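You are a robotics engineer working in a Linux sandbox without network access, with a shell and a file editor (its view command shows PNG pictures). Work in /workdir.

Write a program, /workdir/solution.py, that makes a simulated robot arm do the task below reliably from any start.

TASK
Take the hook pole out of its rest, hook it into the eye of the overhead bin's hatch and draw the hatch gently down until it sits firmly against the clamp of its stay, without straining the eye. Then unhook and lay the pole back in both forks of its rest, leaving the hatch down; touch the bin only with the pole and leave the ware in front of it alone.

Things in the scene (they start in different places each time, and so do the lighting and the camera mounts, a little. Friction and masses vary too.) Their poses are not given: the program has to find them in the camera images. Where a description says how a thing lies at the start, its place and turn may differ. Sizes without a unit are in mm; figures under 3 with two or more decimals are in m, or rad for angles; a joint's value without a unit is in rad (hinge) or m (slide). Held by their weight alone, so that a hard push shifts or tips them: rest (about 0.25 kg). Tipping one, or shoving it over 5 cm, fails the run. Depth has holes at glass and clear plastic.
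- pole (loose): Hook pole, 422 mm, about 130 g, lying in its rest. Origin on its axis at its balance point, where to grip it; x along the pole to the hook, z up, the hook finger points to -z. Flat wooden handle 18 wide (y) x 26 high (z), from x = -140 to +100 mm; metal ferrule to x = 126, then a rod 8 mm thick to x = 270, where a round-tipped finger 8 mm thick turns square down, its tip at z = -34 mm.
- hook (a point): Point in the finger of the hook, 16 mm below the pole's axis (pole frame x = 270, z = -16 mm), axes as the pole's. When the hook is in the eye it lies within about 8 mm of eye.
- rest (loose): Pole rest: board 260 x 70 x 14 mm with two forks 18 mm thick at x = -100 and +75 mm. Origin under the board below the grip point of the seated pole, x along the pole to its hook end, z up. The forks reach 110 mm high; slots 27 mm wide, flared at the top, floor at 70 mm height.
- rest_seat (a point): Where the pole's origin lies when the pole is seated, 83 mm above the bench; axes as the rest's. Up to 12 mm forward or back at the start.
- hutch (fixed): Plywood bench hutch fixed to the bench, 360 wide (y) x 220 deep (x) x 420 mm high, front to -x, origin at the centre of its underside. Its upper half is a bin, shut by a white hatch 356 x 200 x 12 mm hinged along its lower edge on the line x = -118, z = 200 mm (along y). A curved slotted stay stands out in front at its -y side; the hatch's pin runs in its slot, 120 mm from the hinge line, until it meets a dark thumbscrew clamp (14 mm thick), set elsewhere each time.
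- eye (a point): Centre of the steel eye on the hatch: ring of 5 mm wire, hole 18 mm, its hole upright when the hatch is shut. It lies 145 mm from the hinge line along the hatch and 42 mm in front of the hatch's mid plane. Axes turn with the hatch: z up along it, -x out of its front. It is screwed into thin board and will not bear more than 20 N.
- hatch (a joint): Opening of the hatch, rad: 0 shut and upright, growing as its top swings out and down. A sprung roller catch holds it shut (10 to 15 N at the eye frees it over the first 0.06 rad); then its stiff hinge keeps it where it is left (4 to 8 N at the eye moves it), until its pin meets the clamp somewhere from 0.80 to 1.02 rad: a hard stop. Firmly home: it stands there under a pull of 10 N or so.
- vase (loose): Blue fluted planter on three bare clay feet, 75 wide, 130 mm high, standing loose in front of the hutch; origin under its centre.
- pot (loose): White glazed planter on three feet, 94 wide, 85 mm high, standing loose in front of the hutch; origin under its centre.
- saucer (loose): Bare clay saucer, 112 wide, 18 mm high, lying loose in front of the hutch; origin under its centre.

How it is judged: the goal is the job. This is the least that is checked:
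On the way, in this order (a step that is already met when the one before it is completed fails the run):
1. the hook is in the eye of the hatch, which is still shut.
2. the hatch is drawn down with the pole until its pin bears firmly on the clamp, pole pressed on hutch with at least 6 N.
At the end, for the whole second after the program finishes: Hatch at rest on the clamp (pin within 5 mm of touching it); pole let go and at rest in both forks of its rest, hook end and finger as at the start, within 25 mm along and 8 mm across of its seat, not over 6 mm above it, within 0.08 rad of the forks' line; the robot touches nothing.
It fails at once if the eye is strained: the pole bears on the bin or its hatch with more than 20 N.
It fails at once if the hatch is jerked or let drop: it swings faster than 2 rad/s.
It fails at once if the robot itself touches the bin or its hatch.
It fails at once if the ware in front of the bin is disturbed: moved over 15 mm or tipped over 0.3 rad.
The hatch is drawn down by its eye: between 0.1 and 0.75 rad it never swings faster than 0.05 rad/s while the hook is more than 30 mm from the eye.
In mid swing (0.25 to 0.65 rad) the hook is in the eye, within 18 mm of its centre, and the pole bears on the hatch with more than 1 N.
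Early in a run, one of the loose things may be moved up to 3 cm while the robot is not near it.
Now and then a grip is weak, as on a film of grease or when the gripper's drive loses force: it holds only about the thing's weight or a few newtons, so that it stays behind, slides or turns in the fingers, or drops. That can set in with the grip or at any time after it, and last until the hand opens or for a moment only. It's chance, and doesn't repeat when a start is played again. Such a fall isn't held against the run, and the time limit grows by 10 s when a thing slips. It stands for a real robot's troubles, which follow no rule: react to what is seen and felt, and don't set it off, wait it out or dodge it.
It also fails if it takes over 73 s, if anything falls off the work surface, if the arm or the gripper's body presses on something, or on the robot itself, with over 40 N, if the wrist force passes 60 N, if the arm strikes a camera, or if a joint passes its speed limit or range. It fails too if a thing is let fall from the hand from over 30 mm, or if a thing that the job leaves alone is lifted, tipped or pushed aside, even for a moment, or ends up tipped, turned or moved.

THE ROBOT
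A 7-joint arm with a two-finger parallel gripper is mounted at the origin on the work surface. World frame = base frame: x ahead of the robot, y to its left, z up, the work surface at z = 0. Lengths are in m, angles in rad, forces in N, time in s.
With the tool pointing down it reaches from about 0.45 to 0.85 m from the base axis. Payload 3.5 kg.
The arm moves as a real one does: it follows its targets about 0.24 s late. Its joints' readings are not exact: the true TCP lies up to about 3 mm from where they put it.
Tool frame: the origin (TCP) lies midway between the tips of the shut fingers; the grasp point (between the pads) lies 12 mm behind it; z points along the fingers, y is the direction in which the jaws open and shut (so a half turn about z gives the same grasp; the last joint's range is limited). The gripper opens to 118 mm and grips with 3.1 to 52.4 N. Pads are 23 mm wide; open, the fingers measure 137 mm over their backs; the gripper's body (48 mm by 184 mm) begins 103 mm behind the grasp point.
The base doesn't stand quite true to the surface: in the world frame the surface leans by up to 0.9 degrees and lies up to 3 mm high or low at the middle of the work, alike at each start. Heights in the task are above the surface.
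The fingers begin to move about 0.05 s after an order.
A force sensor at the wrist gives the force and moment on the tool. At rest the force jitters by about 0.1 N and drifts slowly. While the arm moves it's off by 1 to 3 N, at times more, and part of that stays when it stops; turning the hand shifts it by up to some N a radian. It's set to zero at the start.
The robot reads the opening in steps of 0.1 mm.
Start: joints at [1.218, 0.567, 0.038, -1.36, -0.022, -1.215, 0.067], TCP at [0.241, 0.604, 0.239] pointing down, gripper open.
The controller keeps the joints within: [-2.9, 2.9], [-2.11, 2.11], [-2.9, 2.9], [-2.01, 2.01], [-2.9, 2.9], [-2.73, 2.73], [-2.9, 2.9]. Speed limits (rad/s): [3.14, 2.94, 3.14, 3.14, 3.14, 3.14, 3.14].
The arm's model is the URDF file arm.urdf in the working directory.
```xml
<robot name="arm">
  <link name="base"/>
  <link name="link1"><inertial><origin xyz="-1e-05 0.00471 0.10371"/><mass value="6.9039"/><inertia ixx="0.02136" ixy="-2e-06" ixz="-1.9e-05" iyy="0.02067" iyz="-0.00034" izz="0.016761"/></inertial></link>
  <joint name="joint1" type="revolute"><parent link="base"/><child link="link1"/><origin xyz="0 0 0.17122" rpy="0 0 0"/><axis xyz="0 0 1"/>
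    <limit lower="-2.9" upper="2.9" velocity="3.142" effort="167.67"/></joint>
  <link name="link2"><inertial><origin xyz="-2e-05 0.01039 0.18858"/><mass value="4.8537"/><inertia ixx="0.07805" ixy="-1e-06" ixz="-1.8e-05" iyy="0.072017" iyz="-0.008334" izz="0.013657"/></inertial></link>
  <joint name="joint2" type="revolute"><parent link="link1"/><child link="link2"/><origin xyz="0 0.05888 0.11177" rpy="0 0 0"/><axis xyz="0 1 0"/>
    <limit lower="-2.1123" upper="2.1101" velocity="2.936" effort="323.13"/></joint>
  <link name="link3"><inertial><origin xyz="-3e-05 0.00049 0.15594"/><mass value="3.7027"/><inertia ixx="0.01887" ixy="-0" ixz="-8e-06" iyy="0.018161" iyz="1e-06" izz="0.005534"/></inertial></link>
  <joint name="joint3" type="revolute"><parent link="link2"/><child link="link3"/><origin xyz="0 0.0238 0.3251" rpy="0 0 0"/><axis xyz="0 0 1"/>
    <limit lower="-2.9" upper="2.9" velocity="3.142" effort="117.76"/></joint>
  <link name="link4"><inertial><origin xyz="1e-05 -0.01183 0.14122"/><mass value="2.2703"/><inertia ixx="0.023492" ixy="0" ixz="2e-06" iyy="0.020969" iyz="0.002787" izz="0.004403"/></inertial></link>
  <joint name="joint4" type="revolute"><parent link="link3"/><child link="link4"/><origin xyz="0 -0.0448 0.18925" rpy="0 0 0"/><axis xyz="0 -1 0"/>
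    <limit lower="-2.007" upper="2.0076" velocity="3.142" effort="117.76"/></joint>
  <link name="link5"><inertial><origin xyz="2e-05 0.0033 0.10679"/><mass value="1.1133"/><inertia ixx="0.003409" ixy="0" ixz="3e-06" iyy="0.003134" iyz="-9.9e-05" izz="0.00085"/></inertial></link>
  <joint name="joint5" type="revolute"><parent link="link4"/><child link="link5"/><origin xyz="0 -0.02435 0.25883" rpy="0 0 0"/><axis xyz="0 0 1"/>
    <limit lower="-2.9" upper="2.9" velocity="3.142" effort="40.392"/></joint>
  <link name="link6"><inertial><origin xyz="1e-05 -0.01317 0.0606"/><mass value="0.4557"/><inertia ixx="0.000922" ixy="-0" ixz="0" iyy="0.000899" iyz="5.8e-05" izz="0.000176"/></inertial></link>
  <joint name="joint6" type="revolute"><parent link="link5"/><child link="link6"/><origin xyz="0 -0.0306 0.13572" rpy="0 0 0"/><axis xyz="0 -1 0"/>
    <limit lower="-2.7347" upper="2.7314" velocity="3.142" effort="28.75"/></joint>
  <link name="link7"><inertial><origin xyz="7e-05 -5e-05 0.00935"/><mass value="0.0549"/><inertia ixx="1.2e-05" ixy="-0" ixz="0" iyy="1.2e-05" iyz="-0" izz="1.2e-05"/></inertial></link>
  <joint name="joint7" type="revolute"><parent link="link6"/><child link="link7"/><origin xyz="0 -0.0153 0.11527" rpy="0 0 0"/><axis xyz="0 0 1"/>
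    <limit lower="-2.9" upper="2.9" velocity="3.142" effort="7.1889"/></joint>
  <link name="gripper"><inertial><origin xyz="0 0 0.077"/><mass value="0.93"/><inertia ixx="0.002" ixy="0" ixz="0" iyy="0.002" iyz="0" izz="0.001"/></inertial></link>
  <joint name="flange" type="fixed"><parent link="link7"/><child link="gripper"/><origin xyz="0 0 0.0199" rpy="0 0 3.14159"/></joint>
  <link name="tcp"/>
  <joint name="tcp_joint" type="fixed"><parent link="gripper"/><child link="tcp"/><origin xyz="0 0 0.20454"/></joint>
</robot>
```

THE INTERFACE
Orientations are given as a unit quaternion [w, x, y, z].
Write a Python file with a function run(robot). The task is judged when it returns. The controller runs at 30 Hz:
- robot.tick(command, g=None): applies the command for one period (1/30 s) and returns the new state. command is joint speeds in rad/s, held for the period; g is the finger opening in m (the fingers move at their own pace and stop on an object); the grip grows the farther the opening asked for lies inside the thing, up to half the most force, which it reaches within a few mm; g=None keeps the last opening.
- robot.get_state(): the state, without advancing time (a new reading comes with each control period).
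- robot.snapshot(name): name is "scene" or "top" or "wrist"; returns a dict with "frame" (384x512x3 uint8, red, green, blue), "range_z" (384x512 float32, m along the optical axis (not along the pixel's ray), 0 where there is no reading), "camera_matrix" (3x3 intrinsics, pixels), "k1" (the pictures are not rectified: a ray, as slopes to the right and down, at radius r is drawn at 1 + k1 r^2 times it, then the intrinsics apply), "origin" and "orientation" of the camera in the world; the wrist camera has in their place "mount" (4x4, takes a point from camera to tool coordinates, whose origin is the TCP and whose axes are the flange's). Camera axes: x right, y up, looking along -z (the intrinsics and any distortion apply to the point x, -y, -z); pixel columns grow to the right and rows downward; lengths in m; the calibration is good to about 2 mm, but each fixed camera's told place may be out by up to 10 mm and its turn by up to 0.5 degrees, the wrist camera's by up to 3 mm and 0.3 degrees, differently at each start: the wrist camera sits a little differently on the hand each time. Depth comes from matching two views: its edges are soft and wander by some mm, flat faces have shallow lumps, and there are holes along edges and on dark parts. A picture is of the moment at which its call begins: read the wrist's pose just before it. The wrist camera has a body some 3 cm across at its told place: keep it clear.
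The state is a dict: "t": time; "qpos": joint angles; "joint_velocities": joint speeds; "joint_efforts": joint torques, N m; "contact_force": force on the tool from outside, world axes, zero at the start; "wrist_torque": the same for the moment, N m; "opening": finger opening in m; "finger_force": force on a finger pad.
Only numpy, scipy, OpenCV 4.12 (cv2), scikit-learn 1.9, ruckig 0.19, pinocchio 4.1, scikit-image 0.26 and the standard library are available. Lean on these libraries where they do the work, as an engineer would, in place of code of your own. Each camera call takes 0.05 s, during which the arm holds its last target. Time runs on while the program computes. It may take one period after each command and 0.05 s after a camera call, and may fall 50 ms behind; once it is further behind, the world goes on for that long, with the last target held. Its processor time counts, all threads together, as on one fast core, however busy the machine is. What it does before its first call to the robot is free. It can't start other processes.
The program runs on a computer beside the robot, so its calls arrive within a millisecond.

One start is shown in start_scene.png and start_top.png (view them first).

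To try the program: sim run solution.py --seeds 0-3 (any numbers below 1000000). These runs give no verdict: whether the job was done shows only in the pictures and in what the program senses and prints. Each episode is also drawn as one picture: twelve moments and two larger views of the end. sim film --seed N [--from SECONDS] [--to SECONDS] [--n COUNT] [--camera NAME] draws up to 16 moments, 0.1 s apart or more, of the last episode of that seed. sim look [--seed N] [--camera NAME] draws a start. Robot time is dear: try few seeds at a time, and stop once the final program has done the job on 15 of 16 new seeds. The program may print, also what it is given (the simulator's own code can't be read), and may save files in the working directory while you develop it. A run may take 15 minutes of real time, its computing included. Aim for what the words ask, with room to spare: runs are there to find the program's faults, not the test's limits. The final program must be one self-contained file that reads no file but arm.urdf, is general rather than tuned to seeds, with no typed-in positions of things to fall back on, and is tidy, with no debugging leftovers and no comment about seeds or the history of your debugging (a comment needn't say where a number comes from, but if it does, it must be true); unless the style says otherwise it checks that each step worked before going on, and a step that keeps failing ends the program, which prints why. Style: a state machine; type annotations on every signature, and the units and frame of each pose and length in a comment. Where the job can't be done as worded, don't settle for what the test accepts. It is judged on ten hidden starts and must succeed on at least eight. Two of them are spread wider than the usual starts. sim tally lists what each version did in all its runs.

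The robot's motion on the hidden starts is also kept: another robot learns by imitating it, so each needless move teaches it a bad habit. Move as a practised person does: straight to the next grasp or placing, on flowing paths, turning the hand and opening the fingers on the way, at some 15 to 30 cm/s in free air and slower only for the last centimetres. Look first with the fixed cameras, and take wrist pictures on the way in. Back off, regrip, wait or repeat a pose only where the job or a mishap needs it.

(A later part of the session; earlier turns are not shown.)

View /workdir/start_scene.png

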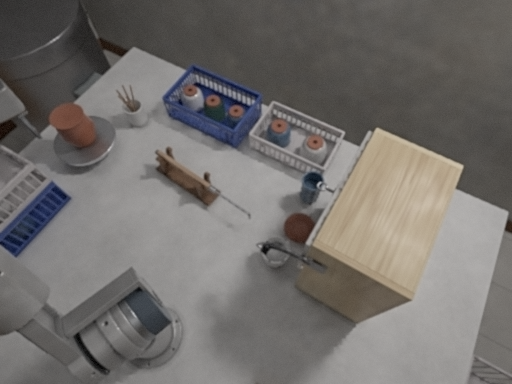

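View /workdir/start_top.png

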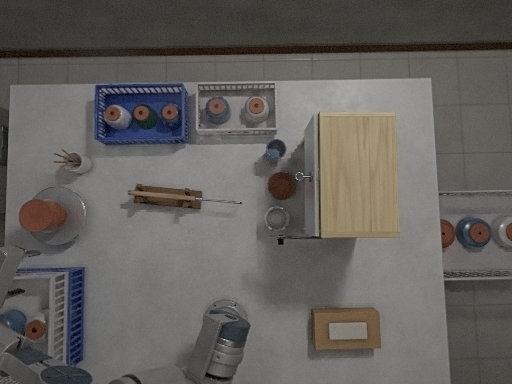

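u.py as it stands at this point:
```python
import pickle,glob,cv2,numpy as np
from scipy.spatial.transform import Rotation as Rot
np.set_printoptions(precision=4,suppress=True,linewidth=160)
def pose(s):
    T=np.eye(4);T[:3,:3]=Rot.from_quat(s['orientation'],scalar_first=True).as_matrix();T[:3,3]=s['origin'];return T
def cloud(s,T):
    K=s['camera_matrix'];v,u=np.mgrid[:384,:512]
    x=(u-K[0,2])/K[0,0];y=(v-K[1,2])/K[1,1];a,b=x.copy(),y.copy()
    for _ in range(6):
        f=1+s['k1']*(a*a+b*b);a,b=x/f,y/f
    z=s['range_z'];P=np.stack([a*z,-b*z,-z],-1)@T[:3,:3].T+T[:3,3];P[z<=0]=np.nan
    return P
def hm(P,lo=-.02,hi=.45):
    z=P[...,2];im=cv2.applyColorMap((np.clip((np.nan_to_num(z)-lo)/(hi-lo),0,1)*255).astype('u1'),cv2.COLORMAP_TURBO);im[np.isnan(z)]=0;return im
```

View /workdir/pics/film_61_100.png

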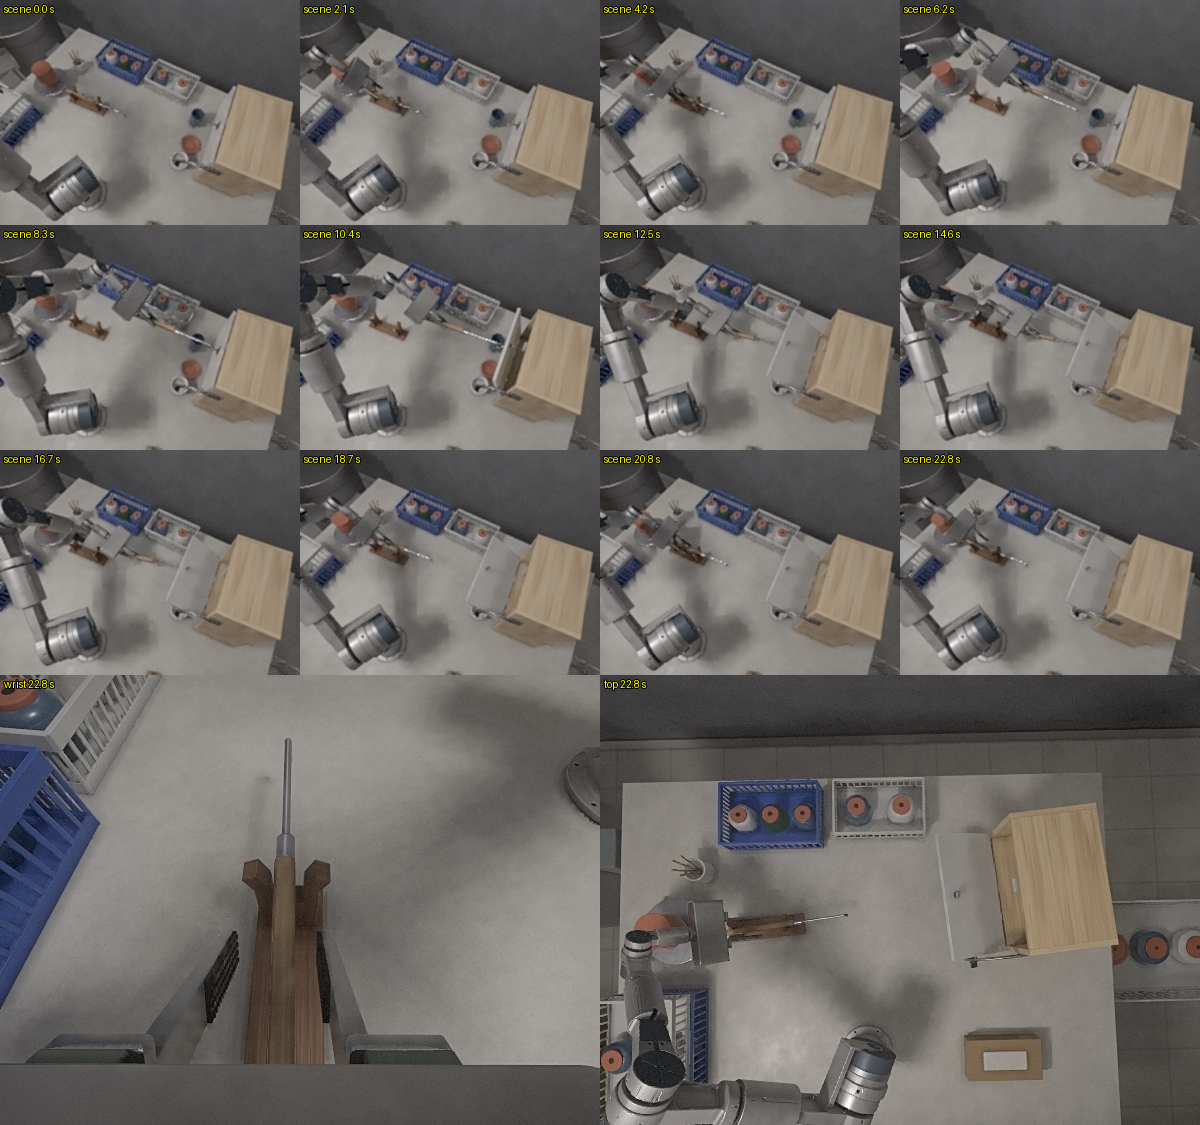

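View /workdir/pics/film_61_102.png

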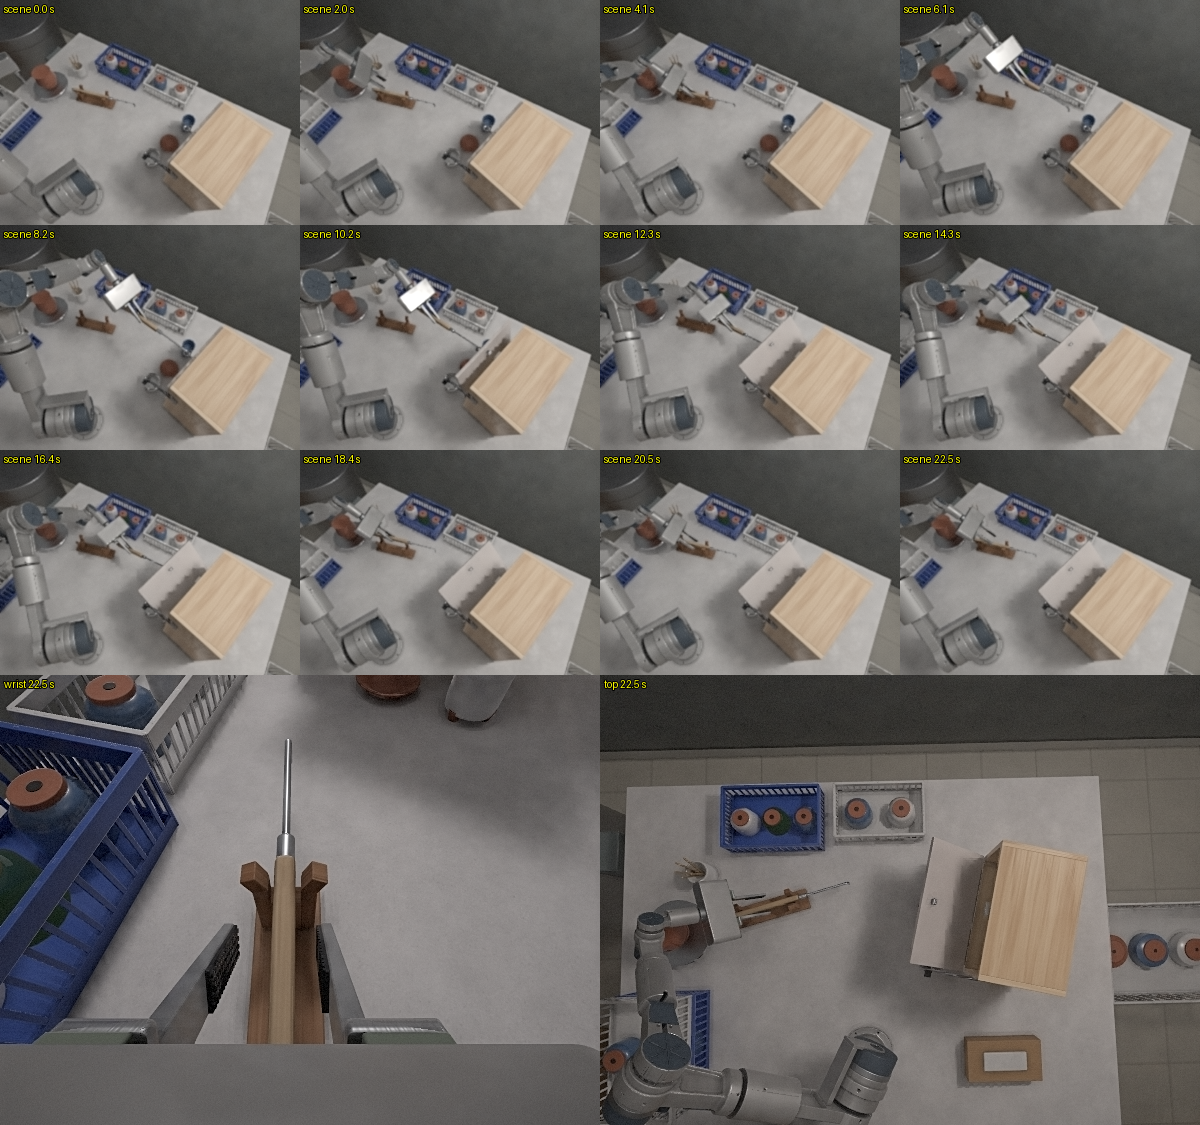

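```bash
cd /workdir && sim film --seed 100 --from 12 --to 17.5 --n 6 --camera wrist; sim run solution.py --seeds 104-107
```

```text
picture: /workdir/pics/part_2_100.png
seed 104: ran (21.68 s)
  peaks (forces smoothed over 0.04 s; joint_speed as a share of its limit): {'wrist_N': 14.66, 'joint_speed': 0.55}
  printed:
    Done: the hatch is on its clamp and the pole is in its rest.
seed 105: ran (21.06 s, 0.06 s of it while the program computed)
  peaks (forces smoothed over 0.04 s; joint_speed as a share of its limit): {'wrist_N': 14.46, 'joint_speed': 0.57}
  printed:
    Done: the hatch is on its clamp and the pole is in its rest.
seed 106: ran (22.58 s)
  peaks (forces smoothed over 0.04 s; joint_speed as a share of its limit): {'wrist_N': 10.66, 'joint_speed': 0.5}
  printed:
    Done: the hatch is on its clamp and the pole is in its rest.
seed 107: ran (21.33 s)
  peaks (forces smoothed over 0.04 s; joint_speed as a share of its limit): {'wrist_N': 12.45, 'joint_speed': 0.47}
  printed:
    Done: the hatch is on its clamp and the pole is in its rest.
seed 104 drawn, picture: /workdir/pics/film_65_104.png
seed 105 drawn, picture: /workdir/pics/film_65_105.png
seed 106 drawn, picture: /workdir/pics/film_65_106.png
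seed 107 drawn, picture: /workdir/pics/film_65_107.png
4 run
```

View /workdir/pics/part_2_100.png

View /workdir/pics/film_65_106.png

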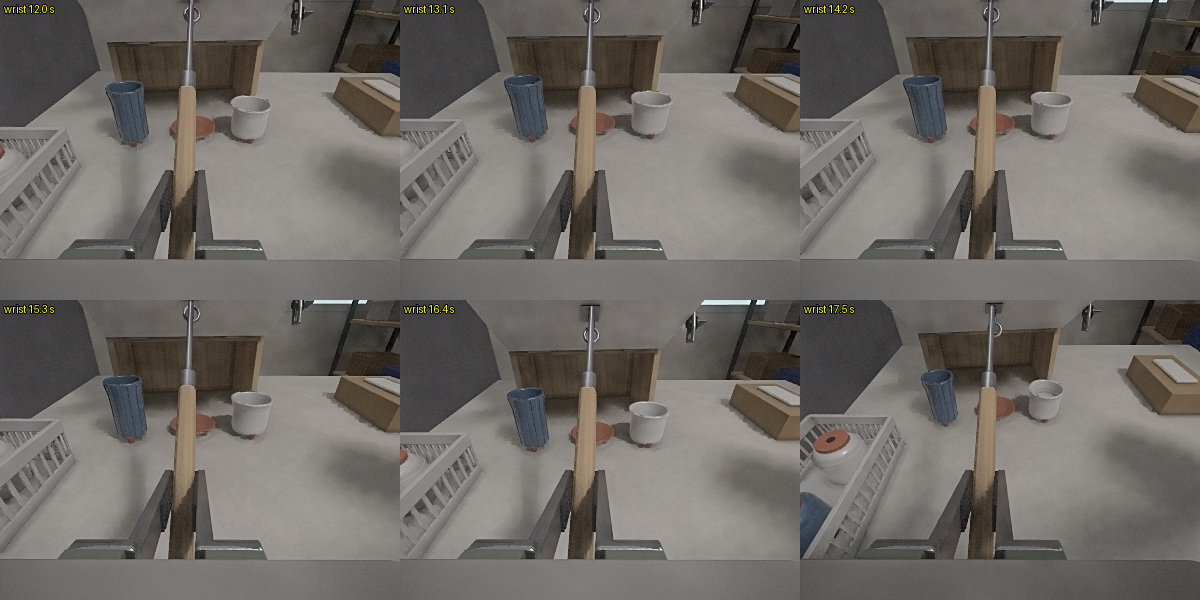

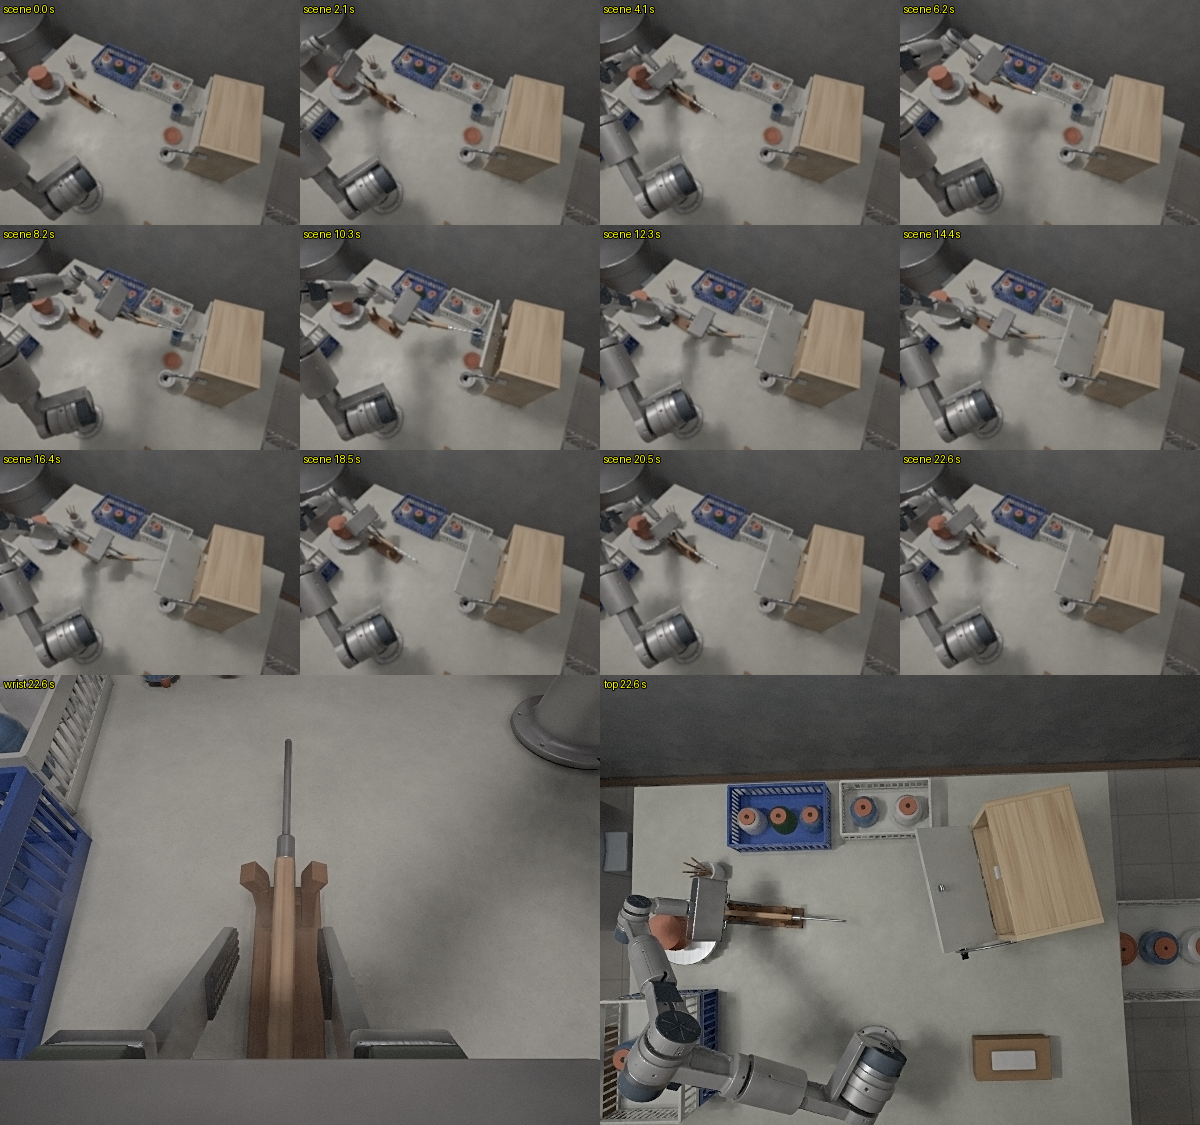

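```bash
cd /workdir && cat t19.py | head -40; python - <<'E'
from u import *
from lib import *
import glob
K=Kinematics();seen=set()
for f in sorted(glob.glob('d/r_*.pkl')):
    try: L,S=pickle.load(open(f,'rb'))
    except Exception: continue
    n,s,x=S[0]
    if n!='top':continue
    k=round(float(x['origin'][0]),4)
    if k in seen: continue
    seen.add(k)
    v=View(x,K.tcp(s['qpos']));b=v.bench();r=find_rest(v,b);R=Relief(v,b,r)
    def room(r):
        p=moved(r@shift(z=SEAT_HEIGHT),HAND_UNDERSIDE);return (local(r,p)[:,2]-R.height_at(p)).min()
    print(k,stance_of(r)[[0,1,3]],round(room(r),3),round(min(room(r@shift(dx,dy)) for dx in(-.05,0) for dy in(-.05,0,.05)),3))
E
```

```bash
cd /workdir && sim run solution.py --seeds 108-111
```

```text
from u import *
from lib import *
import lib
class R:
    def __init__(s):s.q=np.array([1.218, 0.567, 0.038, -1.36, -0.022, -1.215, 0.067]);s.t=0;s.vm=0;s.Q=[]
    def get_state(s):return {'qpos':s.q.copy(),'t':s.t,'contact_force':np.zeros(3),'wrist_torque':np.zeros(3),'finger_force':26,'opening':.018}
    def tick(s,c,g):s.q=s.q+c/30;s.t+=1/30;s.vm=max(s.vm,abs(c).max());s.Q.append(s.q);return s.get_state()
fs=sorted(glob.glob('d/start*'));rng=np.random.default_rng(2);rel=[]
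for f in fs:
    v=View(pickle.load(open(f,'rb'))['top'],np.eye(4));b=v.bench();rel.append((b,Relief(v,b,find_rest(v,b))))
for k in range(200):
    b,rl=rel[k%8];r=R();a=Arm(r)
    rest=b@shift(rng.uniform(.38,.63),rng.uniform(.17,.40),yaw=rng.uniform(-2,-1.15))
    h=b@shift(rng.uniform(.41,.6),rng.uniform(-.57,-.41),yaw=rng.uniform(-2.05,-1.3))
    ph=0
    try:
        a.aim(shift(z=0.04) @ a.grip(), 0.15);o=rest@shift(z=.168);a.aim(o@shift(pitch=-.45),.28);a.follow(.2)
        a.aim(o@shift(pitch=np.clip(0.55 - np.linalg.norm(rest[:2, 3]), -0.2, 0.0)),.15);a.follow(.03);ph=1
        g=rest@shift(z=.083);a.aim(g@shift(z=.03),.15);a.follow(.02);a.aim(g,.08);a.follow(0);ph=2
        s=plan_swing(a,rl,h,rest);ph=3;a.aim(g@shift(z=.075),.2);a.follow(.03);a.aim(s.outside(h,0),.28);a.follow(.02);a.aim(s.above(h,0),.15);a.follow(.005);a.aim(s.pole(h,0),.05);a.follow(0);ph=4
        for th in np.linspace(0,1.03,100):a.steer(s.pole(h,th,1))
        ph=5;a.aim(s.above(h,1.02),.07);a.follow(0);a.aim(s.outside(h,1.02),.2);a.follow(.03);a.aim(g@shift(z=.06),.28);a.follow(.005);a.aim(g,.12);a.follow(0);ph=6
    except StepFailed as e:pass
    Q=np.array(r.Q)
    if ph<6 or r.vm>2.4 or (abs(Q)>a.kinematics.limits-.01).any():print(ph,round(r.vm,1),stance_of(rest)[[0,1,3]].round(2),stance_of(h)[[0,1,3]].round(2),abs(Q).max(0).round(2),abs(Q[:,3]).min().round(2))
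0.3835 [ 0.576   0.331  -1.5523] 0.03 0.026
0.411 [ 0.5503  0.2264 -1.4389] 0.128 0.032
0.3955 [ 0.4944  0.2373 -1.81  ] 0.143 0.048
0.3854 [ 0.4263  0.2924 -1.3781] 0.083 0.013
0.3984 [ 0.5806  0.3304 -1.6978] 0.03 0.025
0.4209 [ 0.4995  0.2937 -1.467 ] 0.067 0.014
0.3793 [ 0.5428  0.2173 -1.4034] 0.124 0.032
0.4227 [ 0.5166  0.1962 -1.6053] 0.143 0.143
0.3985 [ 0.4973  0.2135 -1.8337] 0.12 0.085
0.4174 [ 0.4849  0.2764 -1.7877] 0.118 0.012
0.3904 [ 0.4444  0.2203 -1.3245] 0.14 0.1
0.403 [ 0.4194  0.355  -1.3632] 0.009 -0.057
0.4161 [ 0.4669  0.3543 -1.5751] 0.01 -0.034
0.4198 [ 0.4664  0.2079 -1.3523] 0.14 0.105
0.3952 [ 0.4784  0.2754 -1.5943] 0.104 0.035
0.4059 [ 0.5877  0.3153 -1.549 ] 0.028 0.016
```

```text
seed 108: ran (21.36 s, 0.06 s of it while the program computed)
  peaks (forces smoothed over 0.04 s; joint_speed as a share of its limit): {'wrist_N': 12.82, 'joint_speed': 0.52}
  printed:
    Done: the hatch is on its clamp and the pole is in its rest.
seed 109: ran (22.08 s)
  peaks (forces smoothed over 0.04 s; joint_speed as a share of its limit): {'wrist_N': 13.26, 'joint_speed': 0.53}
  printed:
    Done: the hatch is on its clamp and the pole is in its rest.
seed 110: ran (21.88 s)
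  peaks (forces smoothed over 0.04 s; joint_speed as a share of its limit): {'wrist_N': 13.74, 'joint_speed': 0.48}
  printed:
    Done: the hatch is on its clamp and the pole is in its rest.
seed 111: ran (28.3 s)
  peaks (forces smoothed over 0.04 s; joint_speed as a share of its limit): {'wrist_N': 11.88, 'joint_speed': 0.48}
  printed:
    The grip has gone weak.
    The grip has gone weak.
    Done: the hatch is on its clamp and the pole is in its rest.
seed 108 drawn, picture: /workdir/pics/film_69_108.png
seed 109 drawn, picture: /workdir/pics/film_69_109.png
seed 110 drawn, picture: /workdir/pics/film_69_110.png
seed 111 drawn, picture: /workdir/pics/film_69_111.png
4 run
```

```bash
cd /workdir && cat > t20.py <<'E'
from u import *
from lib import *
import glob
from scipy.spatial import cKDTree
K=Kinematics();seen=set();P=[]
for f in sorted(glob.glob('d/r_*.pkl')):
    try: L,S=pickle.load(open(f,'rb'))
    except Exception: continue
    n,s,x=S[0]
    k=round(float(x['origin'][0]),4)
    if k in seen: continue
    seen.add(k)
    v=View(x,K.tcp(s['qpos']));b=v.bench();r=find_rest(v,b)
    p=v.cloud(b).reshape(-1,3);p=p[(p[:,2]>.04)&(p[:,2]<.25)&(p[:,1]>.33)&(p[:,1]<.8)&(p[:,0]>.33)&(p[:,0]<.8)]
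    q=local(r,p);p=p[~((abs(q[:,1])<.055)&(abs(q[:,0]-.065)<.235))]
    P.append(p)
    if len(P)<=3 or k in(.403,.4161):
        print(k)
        for X in np.arange(.76,.33,-.02):
            print('%.2f'%X,' '.join('%3d'%(1000*max([0,*p[(abs(p[:,0]-X)<.01)&(abs(p[:,1]-Y)<.01),2]])) for Y in np.arange(.70,.36,-.02))) if len(P)==1 or k==.403 else None
def gap(p,g):
    t=local(g@TCP_IN_GRIP,p)
    body=np.linalg.norm(np.maximum(abs(t-(0,0,-.16))-(.024,.092,.045),0),axis=1)
    wr=np.hypot(np.maximum(np.hypot(t[:,0],t[:,1])-.05,0),np.maximum(abs(t[:,2]+.3)-.1,0))
    return min(body.min(),wr.min())
for Y in(.33,.355,.375,.39,.41):
    print(Y,[ '%d'%(1000*np.median([gap(p,shift(X,Y,SEAT_HEIGHT,yaw=yw)) for p in P[:5]])) for X in(.38,.42,.46,.5,.55,.6,.63) for yw in(-1.25,-1.57,-1.9)])
E
python t20.py
```

View /workdir/pics/film_69_111.png

```text
0.3835
0.76   0   0   0   0   0   0   0   0   0   0   0 107  62  83  88  84  58
0.74   0   0   0   0   0   0   0   0   0   0   0 105   0   0  41   0   0
0.72   0   0   0   0   0   0   0   0   0   0   0 103   0   0   0   0   0
0.70   0   0   0   0   0   0   0   0   0   0  40 107 105  98 103  99  94
0.68   0   0   0   0   0   0   0   0   0   0   0   0  96 103   0   0   0
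0.66   0   0   0   0   0  65  60  51   0   0   0   0   0   0   0   0   0
0.64   0   0   0   0  45  87 112 113  80   0   0   0   0   0   0   0   0
0.62   0   0   0   0   0 100 104  88  85  86   0   0   0   0   0   0   0
0.60   0   0   0   0  44 102 115 140  85  75   0   0   0   0   0   0   0
0.58   0   0   0   0   0  63  81  90  84   0  68   0   0   0   0   0   0
0.56   0   0   0   0   0   0   0   0   0   0   0   0   0   0   0   0   0
0.54   0   0   0   0   0   0   0   0   0   0   0   0   0   0   0   0   0
0.52  42  58  61  68  71  56   0   0   0   0   0   0   0   0   0   0   0
0.50  73  76  72  77  73  67  69  64   0   0   0   0   0   0   0   0   0
0.48  96 102 153 109  73  68  69  69   0   0   0   0   0   0   0   0   0
0.46   0 173 197 198 202 193  73  72  70   0   0   0   0   0   0   0   0
0.44 173 196 200 198 199 200 199  72  71   0   0   0   0   0   0   0   0
0.42 184 199 196 196 195 197 200  73  72   0   0   0   0   0   0   0   0
0.40 183 201 196 192 193 198 195  71  72  66   0   0   0   0   0   0   0
0.38 173 197 199 198 199 199 174  70  72   0   0   0   0   0   0   0   0
0.36 101 188 198 199 196  69  70  72  71   0   0   0   0   0   0   0   0
0.34  75  74  74  75  71  69  71  68   0   0   0   0   0   0   0   0   0
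0.411
0.3955
0.403
0.76   0   0   0   0   0   0   0   0   0   0   0 101 109  65  80  73   0
0.74   0   0   0   0   0   0   0   0   0   0   0  86 105   0   0   0   0
0.72   0   0   0   0   0   0   0   0   0   0   0  84 109 102  81  74   0
0.70   0   0   0   0   0   0   0   0   0   0   0  75 110 112 101 105 105
0.68   0   0   0   0   0  58   0   0   0   0   0   0   0   0   0   0   0
0.66   0   0  43  66  66  76 122 109  84  68   0   0   0   0   0   0   0
0.64   0   0   0   0  65  81 101 113  84  84   0   0   0   0   0   0   0
0.62   0   0   0  48  62 100 110 126 127  83   0   0   0   0   0   0   0
0.60   0   0   0   0   0  96 121 124 120  84   0   0   0   0   0   0   0
0.58   0   0   0   0   0   0  45  76  72   0   0   0   0   0   0   0   0
0.56   0   0   0   0   0   0   0   0   0   0   0   0   0   0   0   0   0
0.54   0   0  62  61  63   0   0   0   0   0   0   0   0   0   0   0   0
0.52  57  67  73  79  80  78  70  66   0   0   0   0   0   0   0   0   0
0.50  78  83  89  97  76  73  72  71  73   0   0   0   0   0   0   0   0
0.48  93 165 186 200 197 199  74  76  76   0   0   0   0   0   0   0   0
0.46   0 187 203 198 198 198 198  72  72  67   0   0   0   0   0   0   0
0.44 171 194 197 195 196 197 198  71  72  70   0   0   0   0   0   0   0
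0.42 157 198 200 196 195 198 198  70  72  70   0   0   0   0   0   0   0
0.40 168 194 197 194 195 200 200  71  73  70   0   0   0   0   0   0   0
0.38   0 166 195 194 198 200 156  72  72  69   0   0   0   0   0   0   0
0.36  97 100  91 171  86  73  70  71  71   0   0   0   0   0   0   0   0
0.34  69  72  72  74  74  68  71  69   0   0   0   0   0   0   0   0   0
0.4161
0.33 ['73', '59', '61', '68', '53', '67', '60', '58', '73', '62', '69', '80', '73', '69', '54', '50', '42', '38', '39', '41', '41']
0.355 ['49', '41', '42', '49', '35', '48', '41', '39', '49', '44', '53', '56', '57', '65', '52', '57', '39', '41', '43', '39', '40']
0.375 ['31', '27', '26', '34', '20', '33', '25', '25', '30', '29', '39', '39', '45', '57', '50', '61', '40', '39', '52', '38', '39']
0.39 ['19', '17', '14', '23', '9', '21', '14', '14', '18', '18', '30', '26', '36', '43', '48', '52', '47', '39', '59', '43', '37']
0.41 ['4', '3', '0', '8', '0', '6', '0', '0', '3', '4', '18', '12', '26', '27', '47', '38', '43', '37', '45', '43', '30']
```

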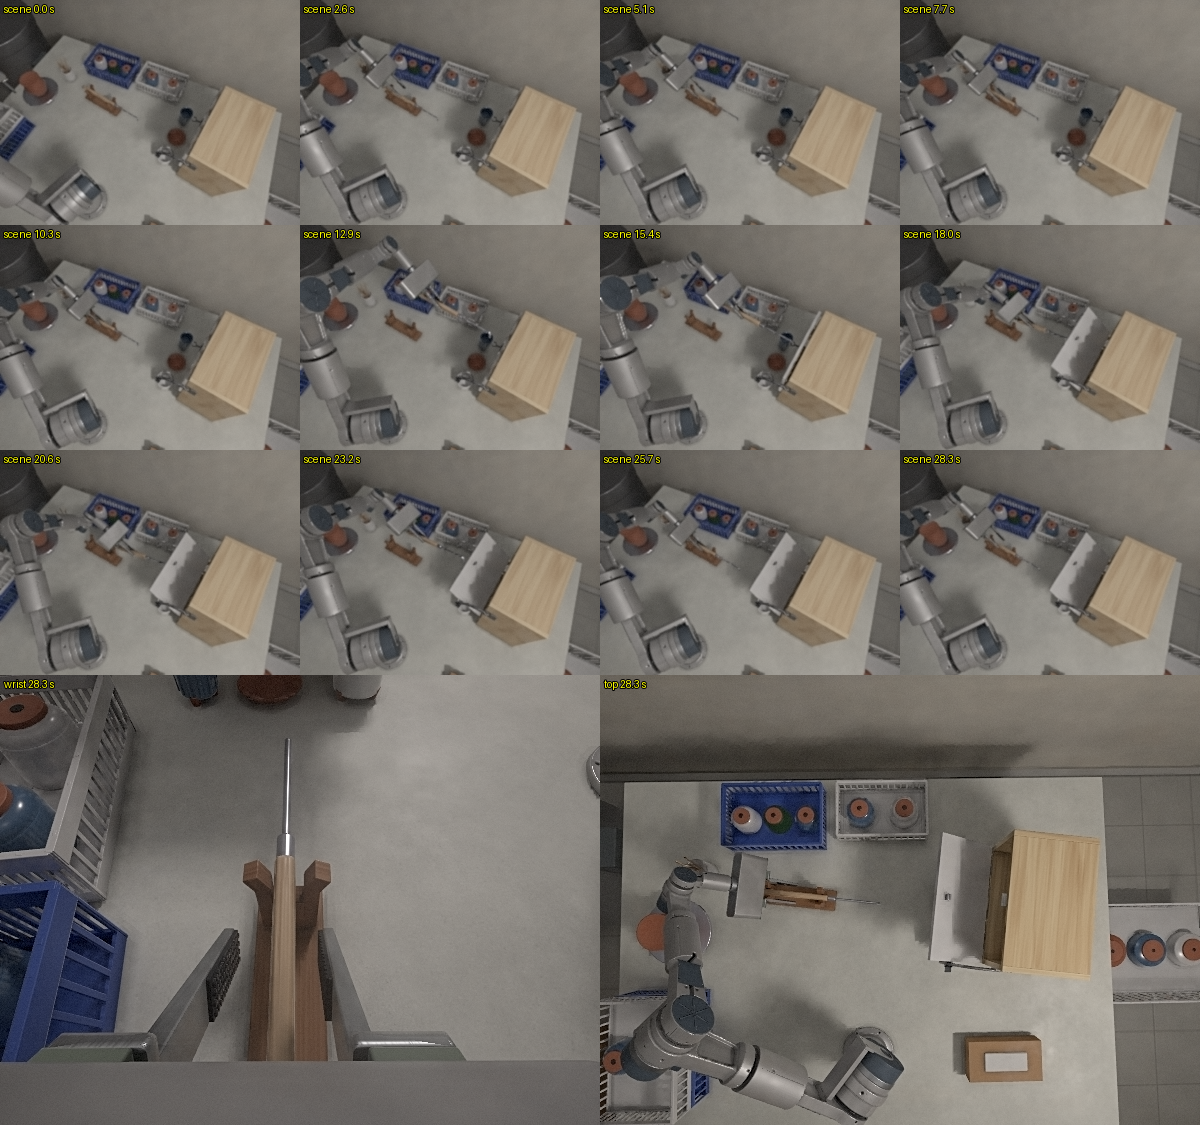

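```bash
cd /workdir && sim run solution.py --seeds 112-115; sim tally | tail -4; python - <<'E'
import cv2,glob,numpy as np
ims=[]
for s in range(100,116):
    f=glob.glob(f'pics/film_*_{s}.png')[0];im=cv2.imread(f)[675:]
    w=im[40:330,190:390];t=im[60:350,680:1130]
    o=np.hstack([w,t]);cv2.putText(o,str(s),(3,18),0,.6,(0,255,255),2);ims.append(o)
for k in (0,1):
    cv2.imwrite(f'pics/ends{k}.png',np.vstack([np.hstack(ims[8*k+i:8*k+i+2]) for i in range(0,8,2)]))
E
```

```text
seed 112: ran (21.33 s)
  peaks (forces smoothed over 0.04 s; joint_speed as a share of its limit): {'wrist_N': 13.52, 'joint_speed': 0.5}
  printed:
    Done: the hatch is on its clamp and the pole is in its rest.
seed 113: ran (21.91 s, 0.07 s of it while the program computed)
  peaks (forces smoothed over 0.04 s; joint_speed as a share of its limit): {'wrist_N': 13.62, 'joint_speed': 0.47}
  printed:
    Done: the hatch is on its clamp and the pole is in its rest.
seed 114: ran (21.08 s)
  peaks (forces smoothed over 0.04 s; joint_speed as a share of its limit): {'wrist_N': 12.06, 'joint_speed': 0.5}
  printed:
    Done: the hatch is on its clamp and the pole is in its rest.
seed 115: ran (21.15 s)
  peaks (forces smoothed over 0.04 s; joint_speed as a share of its limit): {'wrist_N': 11.9, 'joint_speed': 0.5}
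  printed:
    Done: the hatch is on its clamp and the pole is in its rest.
seed 112 drawn, picture: /workdir/pics/film_73_112.png
seed 113 drawn, picture: /workdir/pics/film_73_113.png
seed 114 drawn, picture: /workdir/pics/film_73_114.png
seed 115 drawn, picture: /workdir/pics/film_73_115.png
4 run
version 11, x.py: 4 runs, on seeds 0,6,8-9; peak wrist force 13 N, highest fall 0 mm, largest shift of a thing to be left alone 0 mm
version 12, xd.py: 3 runs, on seeds 1,3-4; peak wrist force 52 N, highest fall 252 mm, largest shift of a thing to be left alone 0 mm
version 13, xd.py: 2 runs, on seeds 4-5; peak wrist force 26 N, highest fall 157 mm, largest shift of a thing to be left alone 0 mm
version 14, solution.py as it stands: 16 runs, on seeds 100-115; peak wrist force 15 N, highest fall 0 mm, largest shift of a thing to be left alone 0 mm
```

View /workdir/pics/ends0.png

View /workdir/pics/ends1.png

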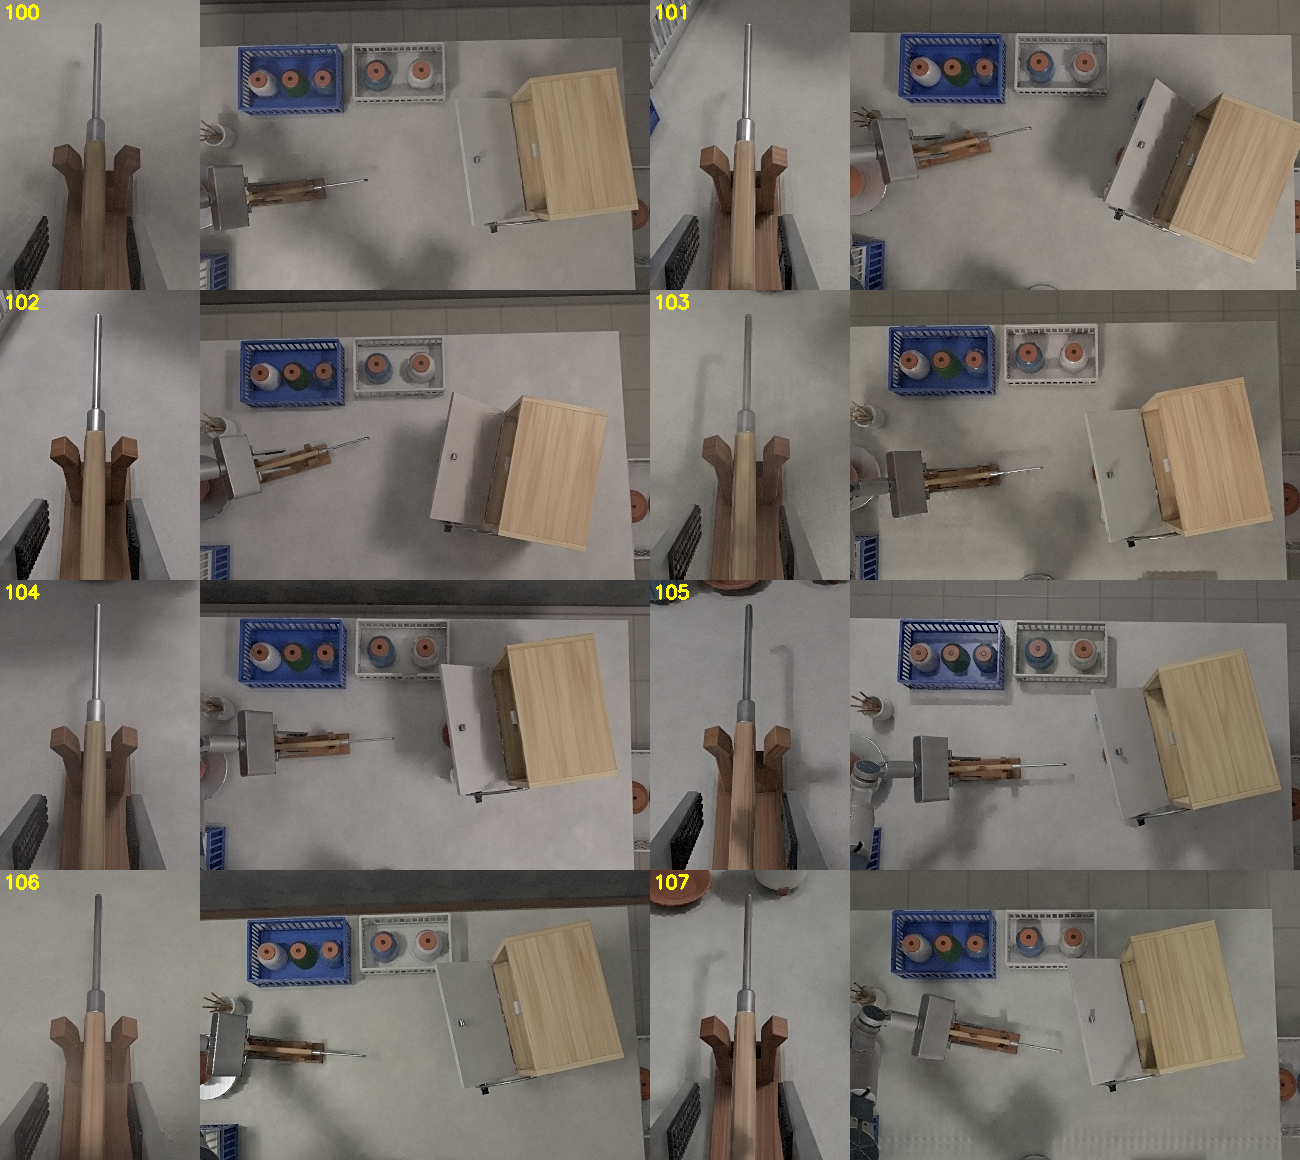

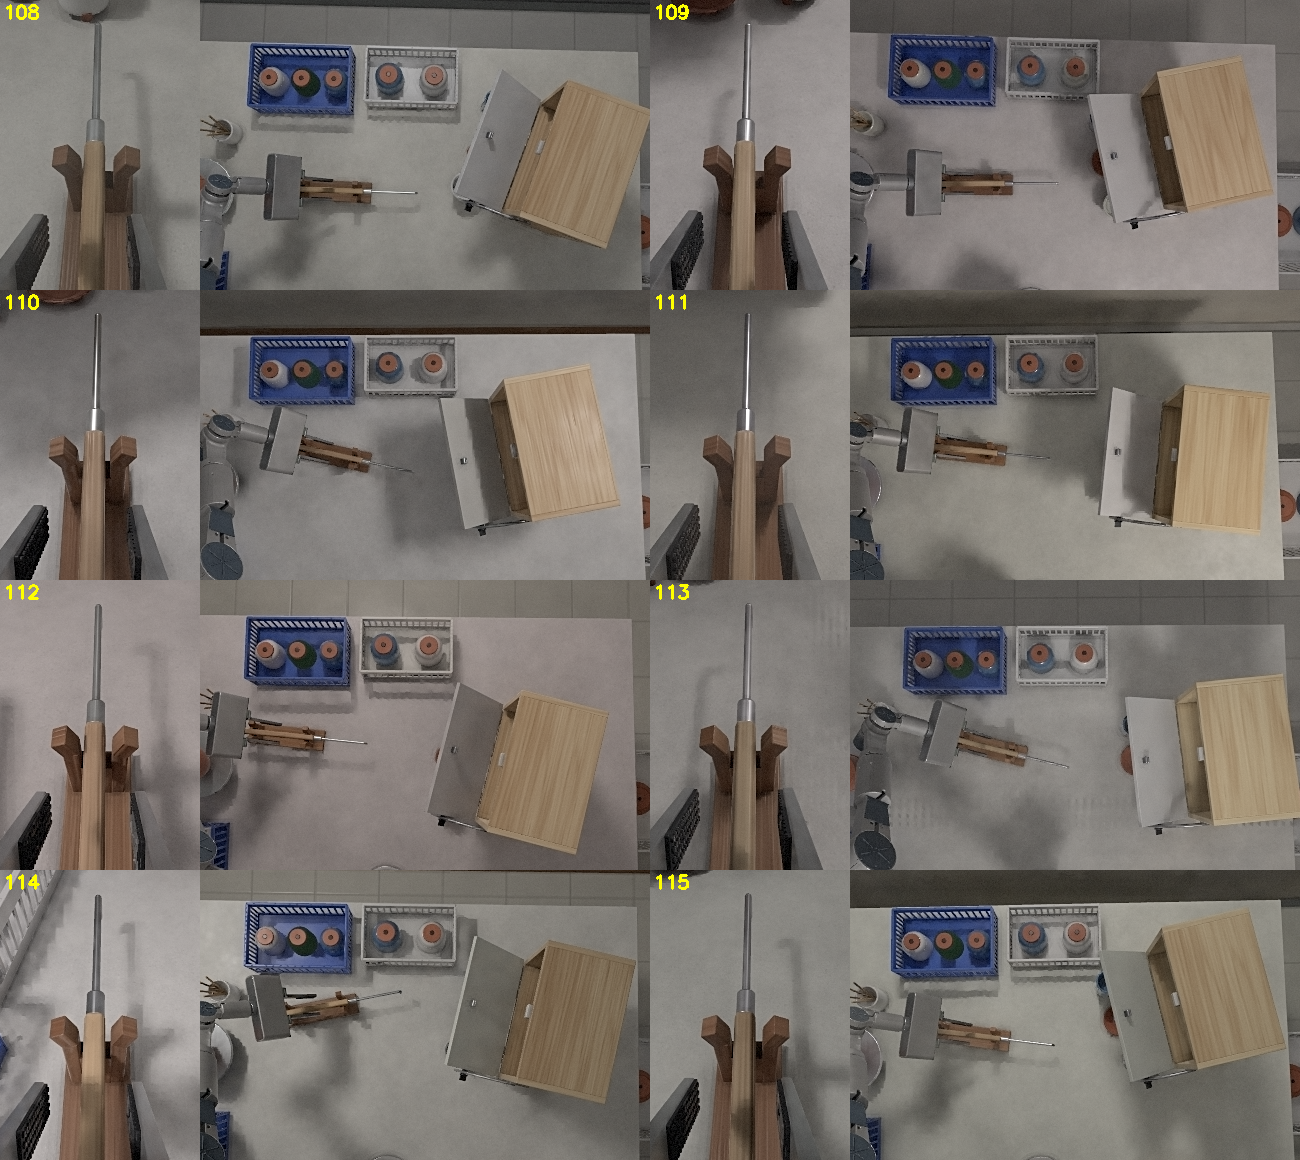

